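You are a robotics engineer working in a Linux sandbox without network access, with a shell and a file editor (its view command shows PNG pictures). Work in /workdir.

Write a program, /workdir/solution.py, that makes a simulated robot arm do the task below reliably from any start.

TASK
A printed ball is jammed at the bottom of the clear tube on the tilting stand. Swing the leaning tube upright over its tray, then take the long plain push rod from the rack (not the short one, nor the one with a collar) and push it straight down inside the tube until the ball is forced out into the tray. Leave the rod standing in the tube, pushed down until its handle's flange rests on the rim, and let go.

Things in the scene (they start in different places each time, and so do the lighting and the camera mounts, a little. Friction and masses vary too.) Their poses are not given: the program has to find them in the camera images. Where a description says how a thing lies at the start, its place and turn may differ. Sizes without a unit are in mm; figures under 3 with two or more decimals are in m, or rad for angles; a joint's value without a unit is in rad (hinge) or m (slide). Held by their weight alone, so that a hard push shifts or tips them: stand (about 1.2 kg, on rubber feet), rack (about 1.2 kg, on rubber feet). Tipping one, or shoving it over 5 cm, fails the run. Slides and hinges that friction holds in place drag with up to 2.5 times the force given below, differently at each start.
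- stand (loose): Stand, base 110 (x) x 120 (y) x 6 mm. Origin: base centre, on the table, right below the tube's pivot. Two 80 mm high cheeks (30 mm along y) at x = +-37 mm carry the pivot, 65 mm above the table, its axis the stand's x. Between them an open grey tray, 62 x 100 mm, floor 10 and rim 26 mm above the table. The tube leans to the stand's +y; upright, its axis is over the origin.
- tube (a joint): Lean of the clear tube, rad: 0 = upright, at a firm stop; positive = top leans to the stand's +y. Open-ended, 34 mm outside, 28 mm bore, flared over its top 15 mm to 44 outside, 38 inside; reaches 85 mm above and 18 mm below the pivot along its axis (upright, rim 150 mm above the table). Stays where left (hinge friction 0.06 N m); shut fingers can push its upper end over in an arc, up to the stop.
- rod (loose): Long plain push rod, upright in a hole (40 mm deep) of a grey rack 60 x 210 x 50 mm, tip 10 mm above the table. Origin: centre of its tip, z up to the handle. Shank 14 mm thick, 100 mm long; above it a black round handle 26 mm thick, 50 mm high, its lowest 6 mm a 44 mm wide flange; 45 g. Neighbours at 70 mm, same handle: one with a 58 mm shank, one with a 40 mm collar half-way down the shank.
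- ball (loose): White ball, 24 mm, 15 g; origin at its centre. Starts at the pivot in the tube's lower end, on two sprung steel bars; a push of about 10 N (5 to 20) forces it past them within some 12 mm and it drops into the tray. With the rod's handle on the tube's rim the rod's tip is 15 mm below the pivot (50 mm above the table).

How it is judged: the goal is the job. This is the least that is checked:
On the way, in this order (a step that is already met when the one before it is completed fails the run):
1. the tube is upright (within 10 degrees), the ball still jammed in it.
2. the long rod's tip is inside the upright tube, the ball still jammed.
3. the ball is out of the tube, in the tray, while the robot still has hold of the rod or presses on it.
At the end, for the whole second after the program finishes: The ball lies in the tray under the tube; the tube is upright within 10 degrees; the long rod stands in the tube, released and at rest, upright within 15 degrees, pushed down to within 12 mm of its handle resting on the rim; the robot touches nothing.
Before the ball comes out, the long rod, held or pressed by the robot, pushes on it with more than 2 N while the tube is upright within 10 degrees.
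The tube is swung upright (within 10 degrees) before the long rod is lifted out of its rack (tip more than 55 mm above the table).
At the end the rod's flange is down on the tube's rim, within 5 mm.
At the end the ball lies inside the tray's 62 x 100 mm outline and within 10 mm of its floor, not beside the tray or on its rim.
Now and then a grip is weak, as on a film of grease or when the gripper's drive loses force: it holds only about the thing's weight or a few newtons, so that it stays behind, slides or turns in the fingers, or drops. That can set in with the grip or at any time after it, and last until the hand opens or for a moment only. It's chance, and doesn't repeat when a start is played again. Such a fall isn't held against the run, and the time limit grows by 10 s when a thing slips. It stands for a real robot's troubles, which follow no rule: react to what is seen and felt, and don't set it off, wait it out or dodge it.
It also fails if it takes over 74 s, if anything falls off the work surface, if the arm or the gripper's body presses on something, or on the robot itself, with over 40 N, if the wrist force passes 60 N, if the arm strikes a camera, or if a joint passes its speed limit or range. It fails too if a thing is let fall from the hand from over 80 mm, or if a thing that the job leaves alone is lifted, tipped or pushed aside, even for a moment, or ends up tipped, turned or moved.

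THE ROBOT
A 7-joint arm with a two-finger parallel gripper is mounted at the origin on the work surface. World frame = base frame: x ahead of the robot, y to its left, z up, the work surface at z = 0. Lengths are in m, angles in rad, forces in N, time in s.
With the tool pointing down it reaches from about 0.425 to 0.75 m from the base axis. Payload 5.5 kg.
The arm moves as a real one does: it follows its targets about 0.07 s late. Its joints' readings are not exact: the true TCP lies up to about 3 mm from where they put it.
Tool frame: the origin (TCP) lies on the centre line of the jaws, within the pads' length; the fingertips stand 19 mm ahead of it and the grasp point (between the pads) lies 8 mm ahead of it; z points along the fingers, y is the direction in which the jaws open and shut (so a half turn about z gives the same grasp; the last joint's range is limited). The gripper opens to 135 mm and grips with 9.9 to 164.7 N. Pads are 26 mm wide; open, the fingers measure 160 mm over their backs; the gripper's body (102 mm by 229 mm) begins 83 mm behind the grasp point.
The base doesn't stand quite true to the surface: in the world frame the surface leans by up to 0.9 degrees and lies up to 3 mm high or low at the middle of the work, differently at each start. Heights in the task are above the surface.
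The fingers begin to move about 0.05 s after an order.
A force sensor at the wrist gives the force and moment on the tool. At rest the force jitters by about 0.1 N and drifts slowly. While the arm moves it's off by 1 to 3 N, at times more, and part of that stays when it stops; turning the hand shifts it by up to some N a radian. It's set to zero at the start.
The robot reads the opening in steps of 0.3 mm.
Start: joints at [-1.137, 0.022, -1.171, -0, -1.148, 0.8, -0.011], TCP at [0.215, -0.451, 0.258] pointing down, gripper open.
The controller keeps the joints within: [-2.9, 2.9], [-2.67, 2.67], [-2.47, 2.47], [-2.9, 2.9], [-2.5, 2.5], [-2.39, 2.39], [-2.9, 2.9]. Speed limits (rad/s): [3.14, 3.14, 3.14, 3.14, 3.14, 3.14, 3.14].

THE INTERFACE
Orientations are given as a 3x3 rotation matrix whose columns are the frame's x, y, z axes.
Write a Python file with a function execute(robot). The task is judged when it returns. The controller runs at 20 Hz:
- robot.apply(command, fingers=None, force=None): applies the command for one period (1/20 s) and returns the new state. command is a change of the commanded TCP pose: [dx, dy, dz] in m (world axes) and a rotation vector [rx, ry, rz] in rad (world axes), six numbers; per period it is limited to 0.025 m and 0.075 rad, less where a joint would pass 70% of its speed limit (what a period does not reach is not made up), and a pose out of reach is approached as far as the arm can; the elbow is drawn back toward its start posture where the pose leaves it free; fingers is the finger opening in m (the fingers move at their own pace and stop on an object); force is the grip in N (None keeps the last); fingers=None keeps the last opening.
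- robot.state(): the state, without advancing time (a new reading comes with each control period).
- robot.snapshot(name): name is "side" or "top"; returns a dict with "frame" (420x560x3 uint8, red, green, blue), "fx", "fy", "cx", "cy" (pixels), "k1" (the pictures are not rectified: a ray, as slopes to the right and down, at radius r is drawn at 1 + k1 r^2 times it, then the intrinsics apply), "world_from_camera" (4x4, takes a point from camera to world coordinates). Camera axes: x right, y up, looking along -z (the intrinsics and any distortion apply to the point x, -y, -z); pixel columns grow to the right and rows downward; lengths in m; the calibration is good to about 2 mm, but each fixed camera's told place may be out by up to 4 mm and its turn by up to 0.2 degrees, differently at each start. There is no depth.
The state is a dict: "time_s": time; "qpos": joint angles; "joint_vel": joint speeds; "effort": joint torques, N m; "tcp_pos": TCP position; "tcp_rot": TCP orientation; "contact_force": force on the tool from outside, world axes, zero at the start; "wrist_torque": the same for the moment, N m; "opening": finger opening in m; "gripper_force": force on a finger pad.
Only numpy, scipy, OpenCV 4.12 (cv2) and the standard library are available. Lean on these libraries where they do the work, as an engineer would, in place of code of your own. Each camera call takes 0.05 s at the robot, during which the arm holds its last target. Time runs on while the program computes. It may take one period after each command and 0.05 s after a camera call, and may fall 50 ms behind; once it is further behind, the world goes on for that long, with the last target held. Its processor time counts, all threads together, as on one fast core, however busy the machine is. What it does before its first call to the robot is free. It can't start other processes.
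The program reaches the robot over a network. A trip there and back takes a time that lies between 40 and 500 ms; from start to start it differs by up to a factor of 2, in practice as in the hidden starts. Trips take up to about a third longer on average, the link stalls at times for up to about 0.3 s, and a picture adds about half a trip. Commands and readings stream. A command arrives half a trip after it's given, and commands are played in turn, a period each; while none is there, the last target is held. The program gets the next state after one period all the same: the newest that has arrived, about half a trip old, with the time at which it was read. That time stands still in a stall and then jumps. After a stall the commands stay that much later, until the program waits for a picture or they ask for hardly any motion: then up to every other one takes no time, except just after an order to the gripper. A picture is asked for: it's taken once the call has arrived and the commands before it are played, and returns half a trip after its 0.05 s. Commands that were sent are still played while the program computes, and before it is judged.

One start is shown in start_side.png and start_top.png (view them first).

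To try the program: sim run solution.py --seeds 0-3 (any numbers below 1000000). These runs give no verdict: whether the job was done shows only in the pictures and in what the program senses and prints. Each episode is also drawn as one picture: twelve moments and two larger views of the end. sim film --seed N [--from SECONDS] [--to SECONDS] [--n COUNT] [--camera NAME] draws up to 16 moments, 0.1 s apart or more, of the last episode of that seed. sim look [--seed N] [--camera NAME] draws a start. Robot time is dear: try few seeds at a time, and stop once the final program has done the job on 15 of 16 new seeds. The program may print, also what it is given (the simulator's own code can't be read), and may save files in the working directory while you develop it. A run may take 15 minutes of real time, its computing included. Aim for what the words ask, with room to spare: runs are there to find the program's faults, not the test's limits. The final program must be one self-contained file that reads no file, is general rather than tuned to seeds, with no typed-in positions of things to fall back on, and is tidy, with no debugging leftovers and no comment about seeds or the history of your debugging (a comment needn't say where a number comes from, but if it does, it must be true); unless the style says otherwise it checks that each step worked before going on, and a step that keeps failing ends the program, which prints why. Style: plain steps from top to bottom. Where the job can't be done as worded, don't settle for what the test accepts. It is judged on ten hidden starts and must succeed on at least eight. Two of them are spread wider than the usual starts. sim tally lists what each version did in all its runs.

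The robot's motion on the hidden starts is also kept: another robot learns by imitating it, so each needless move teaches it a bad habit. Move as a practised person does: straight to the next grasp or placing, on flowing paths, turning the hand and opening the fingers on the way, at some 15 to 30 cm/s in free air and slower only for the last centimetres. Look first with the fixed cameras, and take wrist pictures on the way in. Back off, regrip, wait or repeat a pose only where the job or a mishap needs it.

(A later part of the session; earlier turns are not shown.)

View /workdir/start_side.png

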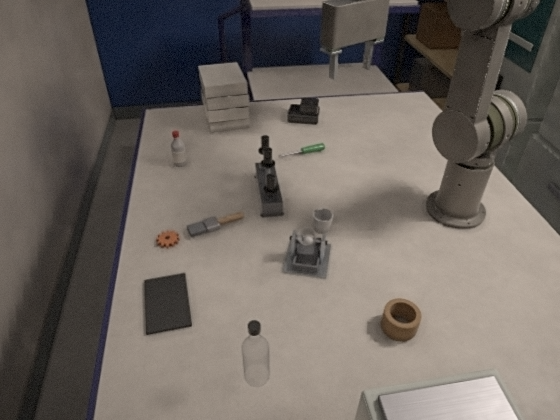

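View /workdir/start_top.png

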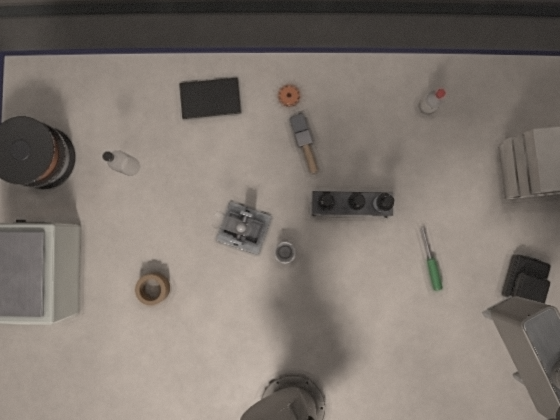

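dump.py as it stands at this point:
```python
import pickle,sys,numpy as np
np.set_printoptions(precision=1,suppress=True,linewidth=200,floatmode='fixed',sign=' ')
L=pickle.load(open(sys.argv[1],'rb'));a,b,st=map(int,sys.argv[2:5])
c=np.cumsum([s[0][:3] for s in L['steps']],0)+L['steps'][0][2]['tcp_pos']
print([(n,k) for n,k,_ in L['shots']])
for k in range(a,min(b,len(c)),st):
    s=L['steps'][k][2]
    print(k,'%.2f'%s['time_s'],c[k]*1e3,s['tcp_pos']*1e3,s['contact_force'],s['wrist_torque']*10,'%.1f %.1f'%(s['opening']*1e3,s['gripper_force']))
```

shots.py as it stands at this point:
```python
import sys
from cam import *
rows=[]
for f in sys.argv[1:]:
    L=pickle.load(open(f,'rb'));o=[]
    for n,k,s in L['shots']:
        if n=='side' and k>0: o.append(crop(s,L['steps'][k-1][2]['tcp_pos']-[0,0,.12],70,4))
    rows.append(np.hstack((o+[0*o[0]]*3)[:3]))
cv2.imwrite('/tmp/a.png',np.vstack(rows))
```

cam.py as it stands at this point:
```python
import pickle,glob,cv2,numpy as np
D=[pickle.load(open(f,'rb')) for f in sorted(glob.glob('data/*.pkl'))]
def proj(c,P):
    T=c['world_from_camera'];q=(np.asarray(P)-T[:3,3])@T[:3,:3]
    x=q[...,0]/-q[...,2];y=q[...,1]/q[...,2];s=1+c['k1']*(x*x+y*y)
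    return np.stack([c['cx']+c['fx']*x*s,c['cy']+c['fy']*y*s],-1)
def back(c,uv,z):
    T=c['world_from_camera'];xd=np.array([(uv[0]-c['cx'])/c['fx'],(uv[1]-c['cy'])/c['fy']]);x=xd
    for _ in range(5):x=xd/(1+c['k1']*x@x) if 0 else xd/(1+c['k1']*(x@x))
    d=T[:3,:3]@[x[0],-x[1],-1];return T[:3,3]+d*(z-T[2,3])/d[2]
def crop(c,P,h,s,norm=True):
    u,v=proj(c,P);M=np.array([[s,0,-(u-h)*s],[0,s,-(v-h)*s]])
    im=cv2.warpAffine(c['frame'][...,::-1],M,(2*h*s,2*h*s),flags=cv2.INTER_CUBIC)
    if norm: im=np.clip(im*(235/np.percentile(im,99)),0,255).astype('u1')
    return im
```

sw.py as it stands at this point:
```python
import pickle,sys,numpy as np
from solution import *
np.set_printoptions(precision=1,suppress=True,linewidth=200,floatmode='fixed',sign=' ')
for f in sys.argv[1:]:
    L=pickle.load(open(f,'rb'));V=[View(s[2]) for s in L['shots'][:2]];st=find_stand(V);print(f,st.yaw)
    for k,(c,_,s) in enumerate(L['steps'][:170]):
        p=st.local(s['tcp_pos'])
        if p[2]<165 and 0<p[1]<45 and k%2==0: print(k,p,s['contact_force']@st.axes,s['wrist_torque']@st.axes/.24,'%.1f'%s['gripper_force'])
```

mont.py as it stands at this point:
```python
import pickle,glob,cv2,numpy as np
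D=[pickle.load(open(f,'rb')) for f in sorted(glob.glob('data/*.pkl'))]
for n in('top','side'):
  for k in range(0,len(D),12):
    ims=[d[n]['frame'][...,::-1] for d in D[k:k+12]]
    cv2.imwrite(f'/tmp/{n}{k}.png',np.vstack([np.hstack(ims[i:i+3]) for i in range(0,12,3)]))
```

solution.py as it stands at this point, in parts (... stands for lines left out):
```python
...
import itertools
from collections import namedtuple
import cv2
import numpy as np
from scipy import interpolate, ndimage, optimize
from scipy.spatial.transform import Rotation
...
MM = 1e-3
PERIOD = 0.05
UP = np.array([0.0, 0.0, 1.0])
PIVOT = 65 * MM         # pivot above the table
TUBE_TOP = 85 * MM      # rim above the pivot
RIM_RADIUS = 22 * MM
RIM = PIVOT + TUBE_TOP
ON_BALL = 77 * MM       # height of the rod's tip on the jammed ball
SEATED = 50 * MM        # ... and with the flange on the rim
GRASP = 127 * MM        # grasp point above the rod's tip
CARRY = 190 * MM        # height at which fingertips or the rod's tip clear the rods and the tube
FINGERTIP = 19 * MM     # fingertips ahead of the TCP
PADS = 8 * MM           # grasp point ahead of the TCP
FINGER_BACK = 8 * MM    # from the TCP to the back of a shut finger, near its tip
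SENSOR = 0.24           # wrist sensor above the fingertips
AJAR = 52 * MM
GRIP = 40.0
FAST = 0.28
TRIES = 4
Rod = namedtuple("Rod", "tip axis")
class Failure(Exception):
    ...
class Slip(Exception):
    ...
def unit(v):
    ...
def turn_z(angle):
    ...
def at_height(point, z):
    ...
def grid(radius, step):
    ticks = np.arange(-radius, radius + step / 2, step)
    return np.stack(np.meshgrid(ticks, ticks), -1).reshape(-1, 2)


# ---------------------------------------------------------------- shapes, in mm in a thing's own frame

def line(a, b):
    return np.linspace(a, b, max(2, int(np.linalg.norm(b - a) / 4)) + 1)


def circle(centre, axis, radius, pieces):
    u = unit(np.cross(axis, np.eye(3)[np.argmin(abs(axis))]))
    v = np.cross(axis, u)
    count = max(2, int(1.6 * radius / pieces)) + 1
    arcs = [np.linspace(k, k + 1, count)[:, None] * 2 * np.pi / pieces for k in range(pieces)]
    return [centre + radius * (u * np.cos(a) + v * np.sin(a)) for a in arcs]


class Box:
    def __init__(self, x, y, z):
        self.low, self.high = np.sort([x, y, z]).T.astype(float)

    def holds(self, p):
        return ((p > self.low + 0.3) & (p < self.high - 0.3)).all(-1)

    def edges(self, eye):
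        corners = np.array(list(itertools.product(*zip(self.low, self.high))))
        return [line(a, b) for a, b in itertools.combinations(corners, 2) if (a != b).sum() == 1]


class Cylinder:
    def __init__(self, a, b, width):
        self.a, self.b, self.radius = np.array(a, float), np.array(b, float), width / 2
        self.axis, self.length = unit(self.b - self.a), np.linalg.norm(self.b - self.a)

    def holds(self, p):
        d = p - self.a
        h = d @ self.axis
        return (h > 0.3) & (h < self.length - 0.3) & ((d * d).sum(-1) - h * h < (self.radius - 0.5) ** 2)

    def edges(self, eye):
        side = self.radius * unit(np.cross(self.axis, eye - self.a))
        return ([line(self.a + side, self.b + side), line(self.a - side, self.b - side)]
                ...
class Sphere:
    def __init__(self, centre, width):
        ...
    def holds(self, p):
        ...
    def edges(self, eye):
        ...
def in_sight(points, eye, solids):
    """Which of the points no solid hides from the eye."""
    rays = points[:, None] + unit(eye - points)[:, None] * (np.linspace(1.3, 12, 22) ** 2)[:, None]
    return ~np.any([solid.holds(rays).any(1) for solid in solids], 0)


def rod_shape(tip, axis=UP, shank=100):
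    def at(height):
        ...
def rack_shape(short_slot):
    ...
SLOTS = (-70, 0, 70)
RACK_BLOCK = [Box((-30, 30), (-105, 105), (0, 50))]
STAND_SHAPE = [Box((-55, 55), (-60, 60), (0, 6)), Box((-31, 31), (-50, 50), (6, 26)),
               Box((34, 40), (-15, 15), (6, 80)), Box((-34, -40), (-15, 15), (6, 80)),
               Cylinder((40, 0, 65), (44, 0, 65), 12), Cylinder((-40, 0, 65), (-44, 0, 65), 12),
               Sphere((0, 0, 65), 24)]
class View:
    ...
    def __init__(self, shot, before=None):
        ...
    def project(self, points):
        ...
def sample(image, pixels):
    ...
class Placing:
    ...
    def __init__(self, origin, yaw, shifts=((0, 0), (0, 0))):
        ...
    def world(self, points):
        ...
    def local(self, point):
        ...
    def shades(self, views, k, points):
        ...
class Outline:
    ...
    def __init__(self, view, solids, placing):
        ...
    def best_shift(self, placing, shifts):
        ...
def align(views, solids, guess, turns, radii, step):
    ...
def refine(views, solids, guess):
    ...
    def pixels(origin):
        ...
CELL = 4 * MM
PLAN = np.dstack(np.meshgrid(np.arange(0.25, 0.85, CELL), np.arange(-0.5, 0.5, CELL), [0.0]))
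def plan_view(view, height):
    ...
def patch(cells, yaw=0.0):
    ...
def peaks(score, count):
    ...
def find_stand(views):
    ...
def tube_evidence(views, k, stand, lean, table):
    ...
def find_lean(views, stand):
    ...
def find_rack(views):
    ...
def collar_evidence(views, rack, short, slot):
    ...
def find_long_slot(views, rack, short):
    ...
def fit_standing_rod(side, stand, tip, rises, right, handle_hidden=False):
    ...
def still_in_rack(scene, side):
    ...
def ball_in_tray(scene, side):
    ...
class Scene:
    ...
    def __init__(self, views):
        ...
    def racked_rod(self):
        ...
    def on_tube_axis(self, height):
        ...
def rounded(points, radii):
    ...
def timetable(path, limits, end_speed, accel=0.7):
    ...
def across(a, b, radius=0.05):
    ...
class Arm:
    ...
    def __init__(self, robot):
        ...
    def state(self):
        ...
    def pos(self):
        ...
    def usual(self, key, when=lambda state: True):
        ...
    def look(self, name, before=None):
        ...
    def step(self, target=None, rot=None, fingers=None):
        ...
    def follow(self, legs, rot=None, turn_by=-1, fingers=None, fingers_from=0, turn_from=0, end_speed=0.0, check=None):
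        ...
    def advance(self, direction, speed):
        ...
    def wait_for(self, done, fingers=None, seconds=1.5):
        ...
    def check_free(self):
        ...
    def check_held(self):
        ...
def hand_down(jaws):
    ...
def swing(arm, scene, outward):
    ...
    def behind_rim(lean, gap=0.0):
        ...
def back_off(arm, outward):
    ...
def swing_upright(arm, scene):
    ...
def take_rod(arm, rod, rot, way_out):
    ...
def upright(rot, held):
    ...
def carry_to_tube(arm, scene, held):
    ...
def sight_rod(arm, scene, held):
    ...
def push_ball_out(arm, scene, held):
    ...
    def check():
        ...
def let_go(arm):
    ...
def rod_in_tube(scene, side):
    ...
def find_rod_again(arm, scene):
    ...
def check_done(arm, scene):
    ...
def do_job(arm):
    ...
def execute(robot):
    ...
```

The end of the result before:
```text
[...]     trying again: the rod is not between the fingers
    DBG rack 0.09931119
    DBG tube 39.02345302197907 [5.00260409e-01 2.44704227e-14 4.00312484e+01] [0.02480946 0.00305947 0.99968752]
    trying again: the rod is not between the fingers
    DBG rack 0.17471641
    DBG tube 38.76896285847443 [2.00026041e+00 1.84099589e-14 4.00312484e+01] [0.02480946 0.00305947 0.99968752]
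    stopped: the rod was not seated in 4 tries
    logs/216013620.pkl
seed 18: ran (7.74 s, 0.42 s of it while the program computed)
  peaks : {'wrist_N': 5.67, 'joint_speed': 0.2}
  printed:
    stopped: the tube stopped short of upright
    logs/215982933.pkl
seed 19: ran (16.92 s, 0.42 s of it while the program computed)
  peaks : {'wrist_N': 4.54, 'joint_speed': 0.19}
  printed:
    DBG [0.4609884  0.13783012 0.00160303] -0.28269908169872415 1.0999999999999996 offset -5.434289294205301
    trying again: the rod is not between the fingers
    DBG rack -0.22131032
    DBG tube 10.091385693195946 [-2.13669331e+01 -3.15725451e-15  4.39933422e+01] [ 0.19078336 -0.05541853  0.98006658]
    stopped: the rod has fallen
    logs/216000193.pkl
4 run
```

```bash
cd /workdir; sed -i 's/p\[2\]<165 and 0<p\[1\]<45 and k%2==0/p[2]<200 and 0<p[1]<110 and k%2==0/' sw.py; python3 sw.py logs/215982933.pkl | tail -42; python3 dump.py logs/215932412.pkl 150 300 3; python3 dump.py logs/215966965.pkl 215 275 2; python3 shots.py logs/215904657.pkl logs/215932412.pkl logs/215966965.pkl logs/216006883.pkl
```

View /tmp/a.png

```text
logs/215982933.pkl -0.33269908169872414
78 [   2.7   91.9  191.1] [ 0.3  1.0 -0.3] [ 0.5 -0.0  0.0] 0.0
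80 [   0.8   99.3  176.9] [ 0.1 -0.9 -0.5] [ 0.3 -0.0 -0.0] 0.0
82 [   0.3  102.2  158.0] [ 0.5  0.6  0.4] [ 0.1 -0.0  0.0] 0.0
84 [   0.0  102.1  139.6] [ 0.7 -0.3  0.2] [-0.0  0.0 -0.0] 0.0
86 [   0.0  102.1  122.4] [-0.4 -0.6 -1.3] [-0.1  0.1 -0.0] 0.0
88 [ -0.2 101.8 109.7] [-0.7 -0.5 -0.6] [-0.1  0.0  0.0] 0.0
90 [ -1.7  99.8 101.2] [-1.1  0.3 -2.9] [ 0.1  0.4 -0.0] 0.0
92 [ -2.1  95.0 101.5] [-0.4  0.1 -0.5] [ 0.1  0.1 -0.0] 0.0
94 [ -1.8  88.5 107.2] [-0.9 -0.1 -1.2] [-0.2  0.0 -0.0] 0.0
96 [ -0.8  83.8 114.0] [ 0.9 -0.5  0.0] [-0.2  0.1  0.0] 0.0
98 [   0.5   80.6  120.7] [ 1.2  0.1 -0.2] [-0.1 -0.0  0.0] 0.0
100 [   1.4   77.1  126.7] [-0.5  0.6 -1.1] [ 1.1  0.9 -0.1] 0.5
102 [   1.6   72.0  132.3] [-2.0  3.3  1.6] [ 3.2  1.9 -0.1] 1.7
104 [   1.4   66.6  137.6] [-0.3  3.9  2.6] [ 3.4  0.7 -0.1] 1.8
106 [   1.3   60.8  142.4] [-0.3  4.3  2.8] [ 3.7  0.0  0.0] 2.0
108 [   1.1   54.8  146.6] [ 0.2  3.6  4.0] [ 3.6 -0.6 -0.0] 2.0
[('top', 0), ('side', 0), ('side', 207)]
150 8.29 [ 445.3 -200.1  144.5] [ 444.9 -200.6  146.0] [-0.3  0.1 -0.4] [ 0.0 -0.1  0.0] 52.0 0.0
153 8.44 [ 445.3 -200.1  144.5] [ 445.2 -200.7  145.6] [-0.0 -0.2  0.5] [-0.2  0.2 -0.1] 31.7 0.0
156 8.59 [ 445.3 -200.1  147.9] [ 445.1 -200.9  145.6] [-2.1 -1.9  0.1] [-6.5  6.6 -0.1] 25.4 39.7
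159 8.73 [ 445.3 -200.1  160.8] [ 446.0 -201.3  146.8] [ 0.1 -0.3 -2.1] [-0.4 -0.4 -0.1] 30.4 0.0
162 8.88 [ 445.3 -200.1  174.1] [ 447.4 -202.0  160.4] [-0.9  0.1 -0.4] [-0.1 -0.1  0.1] 31.1 0.0
165 9.03 [ 445.3 -200.1  187.7] [ 446.1 -201.4  174.6] [ 0.1  0.6 -0.6] [-0.2  0.0 -0.2] 25.0 39.9
168 9.19 [ 445.3 -200.1  211.9] [ 445.7 -201.2  191.1] [ 0.2  0.1 -2.5] [-0.2 -0.1 -0.1] 25.0 39.9
171 9.33 [ 445.3 -200.1  244.4] [ 445.8 -201.2  217.6] [ 0.6 -2.5 -2.2] [-0.1 -0.1  0.1] 25.0 39.9
174 9.49 [ 445.3 -200.1  276.8] [ 446.1 -201.3  254.9] [-0.6 -2.7 -0.6] [ 0.0  0.1  0.1] 25.0 39.9
177 9.63 [ 446.0 -198.5  306.5] [ 445.8 -201.2  285.8] [ 0.4  1.2  0.1] [ 0.0  0.2  0.1] 25.0 39.9
180 9.78 [ 450.8 -187.9  322.5] [ 445.1 -199.8  314.0] [-0.8 -2.3  0.9] [-1.2  0.7 -0.1] 25.0 39.9
183 9.94 [ 460.9 -165.2  327.1] [ 449.2 -186.9  328.0] [-1.9 -2.1  0.4] [-1.5  0.8  0.0] 25.0 39.9
186 10.08 [ 476.8 -129.8  326.4] [ 460.2 -163.1  329.7] [-1.7 -3.3 -0.2] [-1.3  0.5 -0.1] 25.0 39.9
189 10.24 [493.7 -92.1 325.7] [ 477.3 -125.0  328.8] [-2.0 -1.7 -0.2] [-0.2  0.3 -0.1] 25.0 39.9
192 10.39 [510.6 -54.4 324.9] [494.3 -87.3 328.1] [ 2.7 -0.7 -0.9] [-0.1  0.0 -0.0] 25.0 39.9
195 10.53 [527.5 -16.7 324.2] [510.4 -51.8 327.4] [ 0.5 -2.2 -1.9] [-0.1  0.0 -0.0] 25.0 39.9
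198 10.68 [ 543.9   20.0  323.5] [527.4 -14.3 326.8] [-1.7 -1.9 -0.6] [-0.1  0.0 -0.0] 25.0 39.9
201 10.84 [ 555.3   45.5  323.0] [ 544.3   22.9  326.0] [-0.4  0.8 -1.6] [ 1.2 -0.6 -0.1] 25.0 39.9
204 10.99 [ 560.5   57.1  322.8] [ 555.2   46.4  325.2] [ 1.1  1.5 -1.6] [ 1.4 -0.7  0.1] 25.0 39.9
207 11.29 [ 561.0   57.8  321.9] [ 560.5   57.0  323.7] [ 0.0 -0.2 -0.6] [ 0.0 -0.0 -0.1] 25.0 39.9
210 11.44 [ 561.7   57.0  310.1] [ 560.6   57.0  323.4] [ 0.2 -0.1  2.5] [ 0.1 -1.1  0.1] 25.0 39.9
213 11.58 [ 561.8   57.0  294.1] [ 562.2   57.2  308.0] [ 0.6 -0.8 -0.2] [ 0.1 -0.5  0.0] 25.0 39.9
216 11.73 [ 561.8   57.0  278.0] [ 563.3   57.3  291.4] [ 0.1 -0.2  0.1] [-0.2  0.0 -0.0] 25.0 39.9
219 11.89 [ 561.8   57.0  261.9] [ 562.3   57.2  275.0] [-0.4 -0.3 -0.7] [-0.1 -0.0  0.1] 25.0 39.9
222 12.04 [ 561.8   57.0  246.0] [ 563.4   57.1  260.9] [ 5.4 -4.9 58.4] [-10.8 -10.4   0.3] 25.0 40.4
[('top', 0), ('side', 0), ('side', 230), ('side', 279)]
215 11.39 [ 545.5    0.7  325.2] [555.9 -34.4 328.5] [-1.4 -0.4  0.4] [-0.1  0.1  0.0] 25.4 40.0
217 11.49 [ 537.4   27.2  324.9] [547.9  -7.9 328.2] [-1.3  0.1 -0.5] [ 0.0 -0.0  0.1] 25.4 40.0
219 11.59 [ 529.3   53.6  324.6] [ 539.9   18.6  327.9] [-0.6  0.1 -1.7] [-0.1 -0.0  0.0] 25.4 40.0
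221 11.69 [ 521.5   78.9  324.3] [ 532.0   45.0  327.6] [ 1.6 -0.6 -1.8] [-0.1  0.0  0.0] 25.4 40.0
223 11.79 [ 515.6   98.4  324.0] [ 524.1   70.8  327.4] [ 1.9 -0.2 -0.1] [ 1.2  0.3 -0.2] 25.4 40.0
225 11.89 [ 511.6  111.4  323.8] [ 517.7   92.0  327.1] [-0.8  0.7  0.4] [ 1.6  0.4  0.1] 25.4 40.0
227 11.99 [ 509.6  118.0  323.8] [ 513.3  106.8  326.8] [-0.4  2.9 -0.2] [ 1.5  0.4  0.0] 25.4 40.0
229 12.09 [ 509.3  118.8  323.8] [ 510.7  115.3  325.9] [-0.2  1.4  0.3] [ 1.6  0.3 -0.0] 25.4 40.0
231 12.32 [ 509.1  119.0  320.5] [ 509.6  117.9  324.6] [ 0.2 -0.2  0.0] [-0.2 -0.0 -0.1] 25.4 40.0
233 12.43 [ 508.6  119.7  311.5] [ 509.4  118.2  322.0] [ 0.0 -0.5  1.3] [-0.2  0.1  0.1] 25.4 40.0
235 12.53 [ 508.0  120.4  301.9] [ 508.9  118.9  313.8] [-1.1 -1.3  0.8] [-0.1  0.2 -0.1] 25.4 40.0
237 12.62 [ 507.6  120.9  292.2] [ 508.2  119.7  303.7] [-0.3 -0.4 -0.4] [ 0.0 -0.0 -0.1] 25.4 40.0
239 12.72 [ 507.4  121.1  281.6] [ 507.7  120.3  294.5] [-0.4 -0.5 -0.3] [-0.0  0.2  0.1] 25.4 40.0
241 12.82 [ 507.4  121.1  270.9] [ 507.5  120.6  284.5] [ 0.1  0.8  0.2] [ 0.1  0.0  0.1] 25.4 40.0
243 12.93 [ 507.4  121.1  260.2] [ 507.5  120.7  273.7] [-0.7 -0.4 -0.2] [ 0.0  0.1 -0.1] 25.4 40.0
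245 13.03 [ 507.4  121.1  249.6] [ 507.5  120.7  263.0] [ 0.1 -1.2  0.3] [-0.1  0.2 -0.0] 27.9 0.0
247 13.12 [ 507.4  121.1  238.9] [ 507.6  120.7  252.4] [-0.5 -0.5  1.0] [-0.0  0.0  0.1] 30.7 0.0
249 13.22 [ 507.4  121.1  228.2] [ 507.4  120.6  241.7] [-0.7 -0.0  0.7] [-0.0 -0.1  0.1] 31.1 0.0
251 13.32 [ 507.4  121.1  219.0] [ 507.0  120.5  230.9] [ 0.5 -0.3 -0.0] [-0.7 -0.1 -0.0] 27.6 0.0
253 13.43 [ 507.4  121.1  216.2] [ 506.3  121.0  221.0] [ 0.8 -0.1 -1.7] [-0.4 -0.2  0.1] 23.5 40.0
255 13.53 [ 507.4  121.1  213.2] [ 506.0  121.0  216.2] [-0.1 -0.6 -0.1] [-0.5 -0.4 -0.0] 23.1 39.9
257 13.62 [ 507.4  121.1  210.2] [ 506.0  121.0  214.1] [-0.3 -0.2 -0.1] [-0.5 -0.3  0.1] 23.1 40.0
259 13.72 [ 507.4  121.1  207.2] [ 506.2  121.0  211.3] [-0.5 -1.5 11.4] [-3.0  0.7  0.1] 23.1 40.0
261 13.82 [ 507.4  121.1  204.2] [ 508.2  121.4  210.5] [ 0.2 -1.2 28.5] [-2.6  1.0 -0.0] 23.1 40.3
263 13.93 [ 507.4  121.1  204.2] [ 509.9  121.8  209.9] [ 1.1 -2.1 44.0] [-3.6  1.1 -0.6] 23.1 40.7
265 14.03 [ 507.4  121.1  204.2] [ 508.6  121.6  207.1] [-0.6  0.1 -0.2] [-0.4  0.8 -0.0] 34.2 0.0
267 14.12 [ 507.4  121.1  207.3] [ 508.2  121.5  206.6] [-0.1 -0.0 -0.1] [-0.1  0.2  0.1] 49.1 0.0
269 14.22 [ 507.4  121.1  216.7] [ 508.2  121.5  206.6] [-1.0 -0.2 -1.5] [-0.6  1.4 -0.1] 51.7 0.0
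271 14.32 [ 507.4  121.1  232.4] [ 510.3  121.9  214.0] [ 1.0 -0.3 -1.9] [ 0.1 -0.9  0.0] 52.0 0.0
273 14.43 [ 507.4  121.1  250.4] [ 509.0  121.7  228.7] [-0.9  0.6 -1.1] [-0.1  0.5  0.0] 52.0 0.0
```

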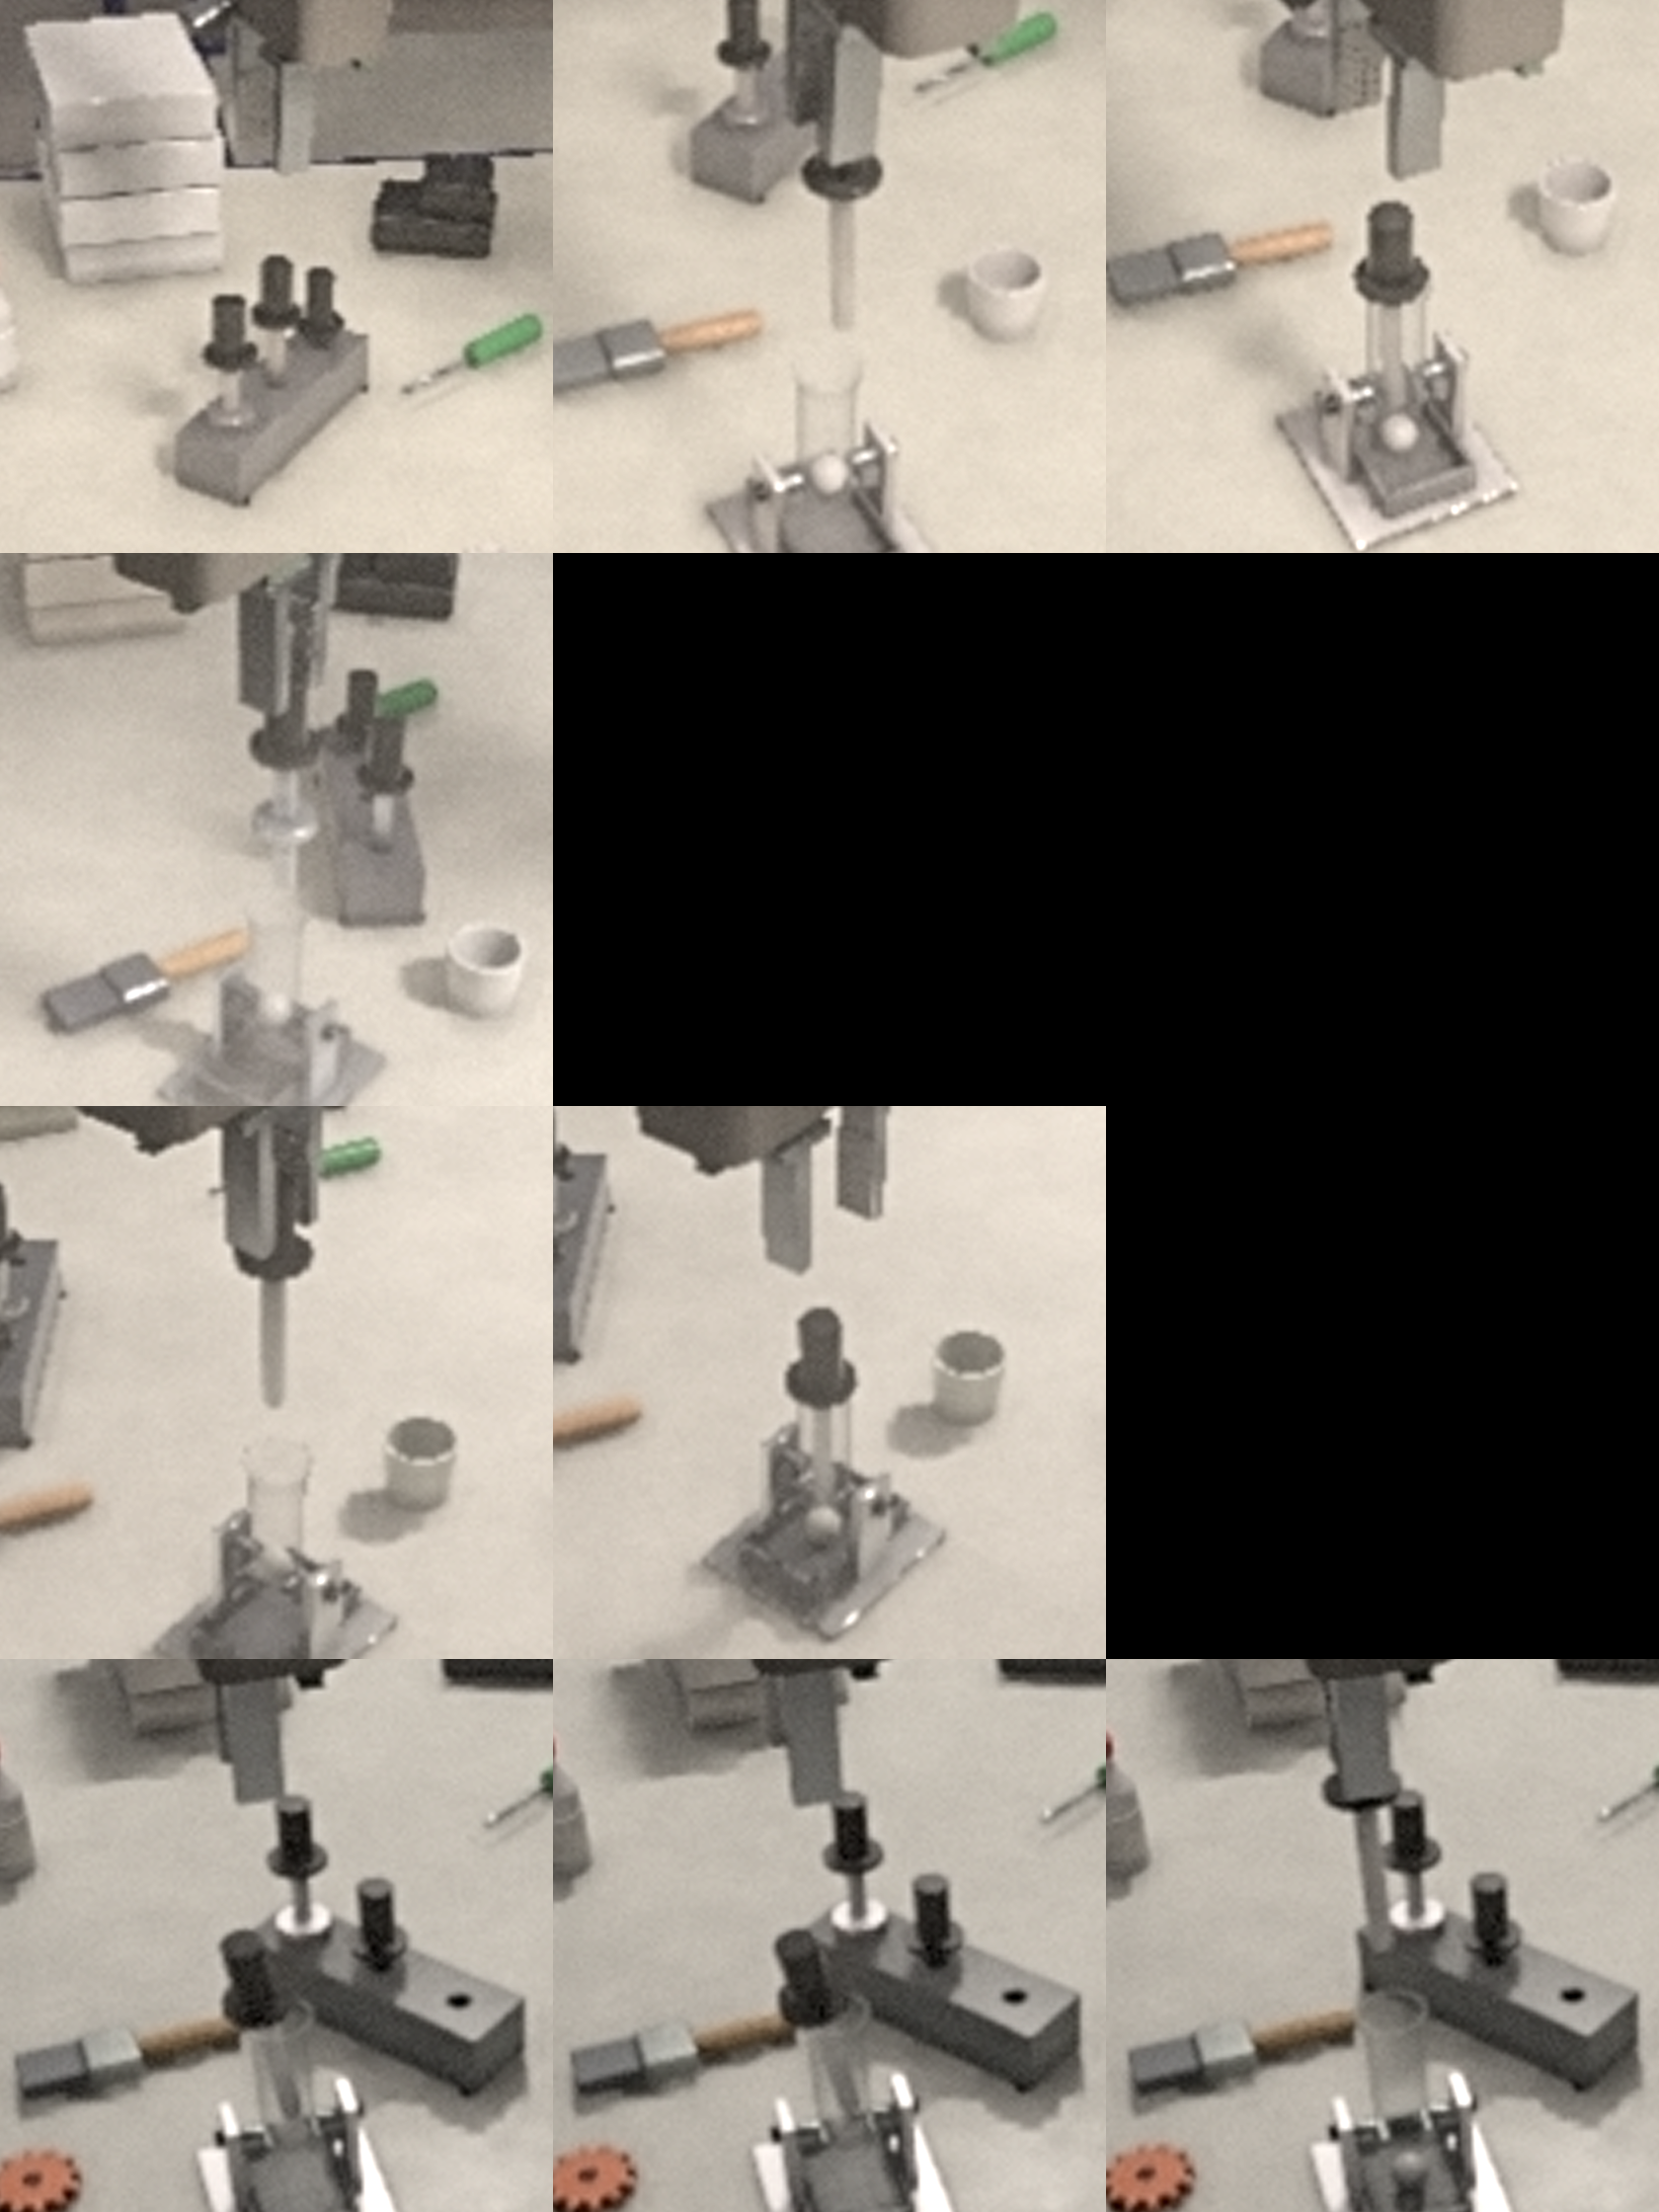

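```bash
cd /workdir; python3 - <<'E'
s=open('solution.py').read()
def rep(a,b):
    global s
    assert s.count(a)==1,a
    s=s.replace(a,b)
rep('''    def holds(self, p):
        return ((p > self.low + 0.3) & (p < self.high - 0.3)).all(-1)
''','''    def crossing(self, start, ray):
        """Where along each ray it enters and leaves the solid (slightly shrunk)."""
        a, b = (self.low + SKIN - start) / ray, (self.high - SKIN - start) / ray
        return np.minimum(a, b).max(1), np.maximum(a, b).min(1)
''')
rep('''    def holds(self, p):
        d = p - self.a
        h = d @ self.axis
        return (h > 0.3) & (h < self.length - 0.3) & ((d * d).sum(-1) - h * h < (self.radius - 0.5) ** 2)
''','''    def crossing(self, start, ray):
        height, climb = (start - self.a) @ self.axis, ray @ self.axis
        a, b = (SKIN - height) / climb, (self.length - SKIN - height) / climb
        enter, leave = round_crossing(start - self.a - np.outer(height, self.axis),
                                      ray - np.outer(climb, self.axis), self.radius)
        return np.maximum(enter, np.minimum(a, b)), np.minimum(leave, np.maximum(a, b))
''')
rep('''    def holds(self, p):
        return ((p - self.centre) ** 2).sum(-1) < (self.radius - 0.5) ** 2
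''','''    def crossing(self, start, ray):
        return round_crossing(start - self.centre, ray, self.radius)
''')
rep('''class Box:''','''def round_crossing(start, ray, radius):
    """Where along each ray it enters and leaves the given distance from the origin."""
    a, b, c = (ray * ray).sum(1), (start * ray).sum(1), (start * start).sum(1) - (radius - 2 * SKIN) ** 2
    root = np.sqrt(np.maximum(b * b - a * c, 0))
    return (-b - root) / a, (-b + root) / a


class Box:''')
rep('''def line(a, b):''','''SKIN = 0.4      # keeps a solid from hiding its own edges


def line(a, b):''')
rep('''    rays = points[:, None] + unit(eye - points)[:, None] * (np.linspace(1.3, 12, 22) ** 2)[:, None]
    return ~np.any([solid.holds(rays).any(1) for solid in solids], 0)''','''    crossings = [solid.crossing(points, eye - points) for solid in solids]
    return ~np.any([leave > np.maximum(enter, 0) for enter, leave in crossings], 0)''')
open('solution.py','w').write(s)
E
cat > t10.py <<'E'
from solution import *
import pickle,glob,time
from cam import crop
np.set_printoptions(precision=2,suppress=True,linewidth=200)
import sys
D=[pickle.load(open(f,'rb')) for f in sorted(glob.glob('data/*.pkl'))][int(sys.argv[1]):];o=[]
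for k,d in enumerate(D):
    V=[View(d['top']),View(d['side'])];t=time.time();s=Scene(V)
    ev=[collar_evidence(V,s.rack,s.short,x) for x in SLOTS if x!=s.short]
    sh=sorted(align(V,rack_shape(x),s.rack,[0],(1,1),.5)[0] for x in SLOTS)
    print(k,'margin %.2f'%abs(ev[0]-ev[1]),np.array(ev),'short',np.array(sh).round(),'stand %.0f'%align(V,STAND_SHAPE,s.stand,[0],(0,0),1)[0],'yaw %.2f lean %.2f'%(s.stand.yaw,s.lean),'%.1f'%(time.time()-t))
    c=s.rack.origin+.07*UP;im=[]
    for v in V:
        i=crop(v.shot,c,52,2);p=(v.project(s.rack.world((0,s.slot,158)))-v.project(c)+52)*2;cv2.circle(i,tuple(p.round().astype(int)),3,(0,0,255),-1);im.append(i)
    o.append(np.hstack(im))
for j in range(0,len(o),24): cv2.imwrite(f'/tmp/c{j}.png',np.vstack([np.hstack(o[j+i:j+i+4]) for i in range(0,24,4)]))
E
export OMP_NUM_THREADS=1 OPENBLAS_NUM_THREADS=1; python3 t10.py 0
python3 - <<'E'
from cam import *
o=[]
for f in('logs/216000193.pkl','logs/216013620.pkl'):
    L=pickle.load(open(f,'rb'));o.append(np.hstack([cv2.resize(s[2]['frame'][60:340,130:450,::-1],None,fx=2.5,fy=2.5,interpolation=cv2.INTER_CUBIC) for s in L['shots'][-2:]]))
cv2.imwrite('/tmp/a.png',np.clip(np.vstack(o)*1.3,0,255))
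E
python3 dump.py logs/215904657.pkl 215 290 3
```

View /tmp/c0.png

View /tmp/a.png

```text
0 margin 0.41 [ 0.3 -0.1] short [311. 315. 403.] stand 231 yaw 0.40 lean 0.54 0.9
1 margin 0.62 [ 0.51 -0.11] short [256. 271. 354.] stand 221 yaw -0.44 lean 0.70 0.7
2 margin 0.18 [ 0.13 -0.05] short [329. 332. 417.] stand 217 yaw -0.04 lean 0.62 0.9
3 margin 0.52 [-0.18  0.34] short [265. 275. 347.] stand 240 yaw 0.57 lean 0.50 0.7
4 margin 0.50 [-0.14  0.36] short [272. 283. 340.] stand 232 yaw -0.40 lean 0.50 0.9
5 margin 0.57 [ 0.5  -0.07] short [291. 309. 382.] stand 266 yaw -0.27 lean 0.70 0.7
6 margin 0.29 [-0.05  0.24] short [296. 299. 404.] stand 224 yaw 0.16 lean 0.70 0.7
7 margin 0.41 [-0.14  0.27] short [283. 295. 369.] stand 247 yaw -0.77 lean 0.54 0.9
8 margin 0.29 [-0.02  0.27] short [231. 239. 304.] stand 262 yaw -0.05 lean 0.74 0.9
9 margin 0.39 [ 0.25 -0.14] short [242. 245. 331.] stand 203 yaw 0.32 lean 0.66 0.9
10 margin 0.29 [-0.13  0.16] short [212. 221. 260.] stand 197 yaw -0.77 lean 0.62 0.8
11 margin 0.37 [ 0.27 -0.1 ] short [255. 273. 354.] stand 249 yaw -0.89 lean 0.50 0.8
12 margin 0.69 [ 0.57 -0.12] short [272. 312. 339.] stand 436 yaw -0.48 lean 0.66 0.8
13 margin 0.41 [-0.11  0.3 ] short [265. 275. 328.] stand 288 yaw -0.13 lean 0.82 0.9
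14 margin 0.27 [ 0.08 -0.18] short [255. 258. 313.] stand 243 yaw 0.34 lean 0.66 0.6
15 margin 0.21 [ 0.11 -0.1 ] short [244. 245. 289.] stand 269 yaw -0.69 lean 0.62 0.9
16 margin 0.72 [ 0.52 -0.2 ] short [395. 399. 477.] stand 261 yaw 0.06 lean 0.70 0.7
17 margin 0.16 [0.06 0.23] short [268. 297. 357.] stand 230 yaw 0.12 lean 0.54 0.7
18 margin 0.30 [-0.13  0.16] short [285. 285. 373.] stand 290 yaw -0.33 lean 0.90 0.7
19 margin 0.64 [-0.14  0.5 ] short [321. 359. 392.] stand 280 yaw -0.28 lean 1.10 0.8
20 margin 0.45 [-0.11  0.33] short [265. 271. 324.] stand 278 yaw -0.21 lean 0.74 0.7
21 margin 0.51 [-0.15  0.36] short [254. 273. 321.] stand 214 yaw -0.38 lean 0.66 0.8
22 margin 0.52 [-0.14  0.38] short [311. 318. 366.] stand 215 yaw 0.14 lean 0.58 0.8
23 margin 0.40 [-0.27  0.12] short [271. 274. 324.] stand 278 yaw -0.14 lean 0.66 0.8
[('top', 0), ('side', 0), ('side', 223), ('side', 316), ('side', 398)]
215 11.47 [ 539.3 -287.4  245.6] [ 539.1 -288.5  246.5] [-0.1  0.1  0.2] [-0.2  0.2 -0.0] 48.2 0.0
218 11.62 [ 539.3 -287.4  257.4] [ 538.5 -288.2  246.2] [-0.5 -0.6 -0.3] [-0.6 -0.3 -0.1] 52.0 0.0
221 11.77 [ 539.3 -287.4  269.2] [ 537.1 -287.4  253.6] [ 0.4  0.3 -1.4] [-0.3  0.1 -0.0] 52.0 0.0
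224 12.11 [ 539.3 -287.4  266.5] [ 539.1 -287.8  270.5] [-0.3  0.6 -0.5] [-0.1 -0.0  0.1] 52.0 0.0
227 12.26 [ 539.3 -287.4  248.1] [ 538.1 -287.1  267.8] [-1.2 -0.3  1.9] [ 0.5  1.6  0.1] 52.0 0.0
230 12.41 [ 539.3 -287.4  219.3] [ 539.6 -288.0  245.0] [-0.8  0.8  0.7] [-0.4 -0.1  0.1] 52.0 0.0
233 12.56 [ 539.3 -287.4  196.8] [ 540.1 -288.2  216.3] [-0.1  0.3 -0.8] [-0.6  0.1  0.1] 52.0 0.0
236 12.71 [ 539.3 -287.4  174.3] [ 539.4 -287.8  193.5] [ 0.4  0.0 -0.8] [-0.4 -0.2  0.1] 52.0 0.0
239 12.86 [ 539.3 -287.4  158.9] [ 538.0 -287.0  171.0] [-0.0  0.1 -0.2] [-0.3 -0.1  0.0] 52.0 0.0
242 13.01 [ 539.3 -287.4  147.0] [ 538.6 -287.3  156.8] [ 0.0  0.3  0.3] [-0.3  0.1 -0.1] 52.0 0.0
245 13.16 [ 539.3 -287.4  143.5] [ 539.1 -287.6  146.5] [-0.9 -0.4 -0.2] [-0.5  0.0 -0.0] 52.0 0.0
248 13.31 [ 539.3 -287.4  143.5] [ 539.1 -287.6  143.6] [-0.3 -0.3 -0.1] [-0.5 -0.0  0.0] 43.7 0.0
251 13.46 [ 539.3 -287.4  144.3] [ 539.4 -287.8  144.0] [-0.5  0.2 -0.7] [-0.2  0.1  0.0] 25.4 40.0
254 13.61 [ 539.3 -287.4  155.5] [ 539.5 -287.8  144.1] [-0.2  0.1 -0.8] [-0.3  0.1  0.0] 25.4 40.0
257 13.76 [ 539.3 -287.4  168.9] [ 541.4 -288.9  153.5] [-0.0  1.3 -1.6] [ 2.4  1.3  0.1] 26.0 6.7
260 13.91 [ 539.3 -287.4  182.3] [ 540.9 -288.6  169.4] [-0.4 -0.2 -0.1] [ 0.0 -0.0  0.1] 25.4 39.9
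263 14.06 [ 539.3 -287.4  202.1] [ 540.3 -288.3  184.1] [-0.0  0.4 -0.6] [-0.0 -0.6  0.0] 25.4 39.9
266 14.21 [ 539.3 -287.4  233.9] [ 540.0 -288.1  206.8] [-1.0 -0.3 -1.0] [-0.2  0.2 -0.0] 25.4 39.9
269 14.36 [ 539.3 -287.4  266.6] [ 540.2 -288.2  242.2] [ 1.3  0.7 -0.4] [-0.4 -0.1 -0.0] 25.4 39.9
272 14.51 [ 539.3 -287.2  298.8] [ 537.7 -286.9  274.8] [ 0.4  1.1 -2.4] [ 0.2  1.0 -0.1] 25.4 39.9
275 14.66 [ 540.0 -278.8  319.2] [ 537.1 -286.2  306.3] [-0.8 -0.1  1.1] [-1.0  0.3  0.1] 25.4 39.9
278 14.81 [ 541.8 -258.4  327.5] [ 538.1 -277.5  325.6] [-0.4 -1.3  1.5] [-1.0  0.7 -0.0] 25.4 39.9
281 14.96 [ 544.8 -222.6  327.4] [ 543.7 -257.5  329.1] [ 2.6 -1.4 -0.1] [-2.8 -2.3 -0.1] 25.4 39.9
284 15.11 [ 548.4 -181.1  326.9] [ 544.6 -219.7  329.2] [ 0.3  0.6 -0.6] [-0.6 -0.1 -0.2] 25.4 39.9
287 15.26 [ 551.9 -139.6  326.5] [ 548.4 -177.9  328.9] [ 0.0  0.2 -2.0] [-0.3 -0.0 -0.2] 25.4 39.9
[ WARN:0@0.261] global loadsave.cpp:1063 imwrite_ Unsupported depth image for selected encoder is fallbacked to CV_8U.
```

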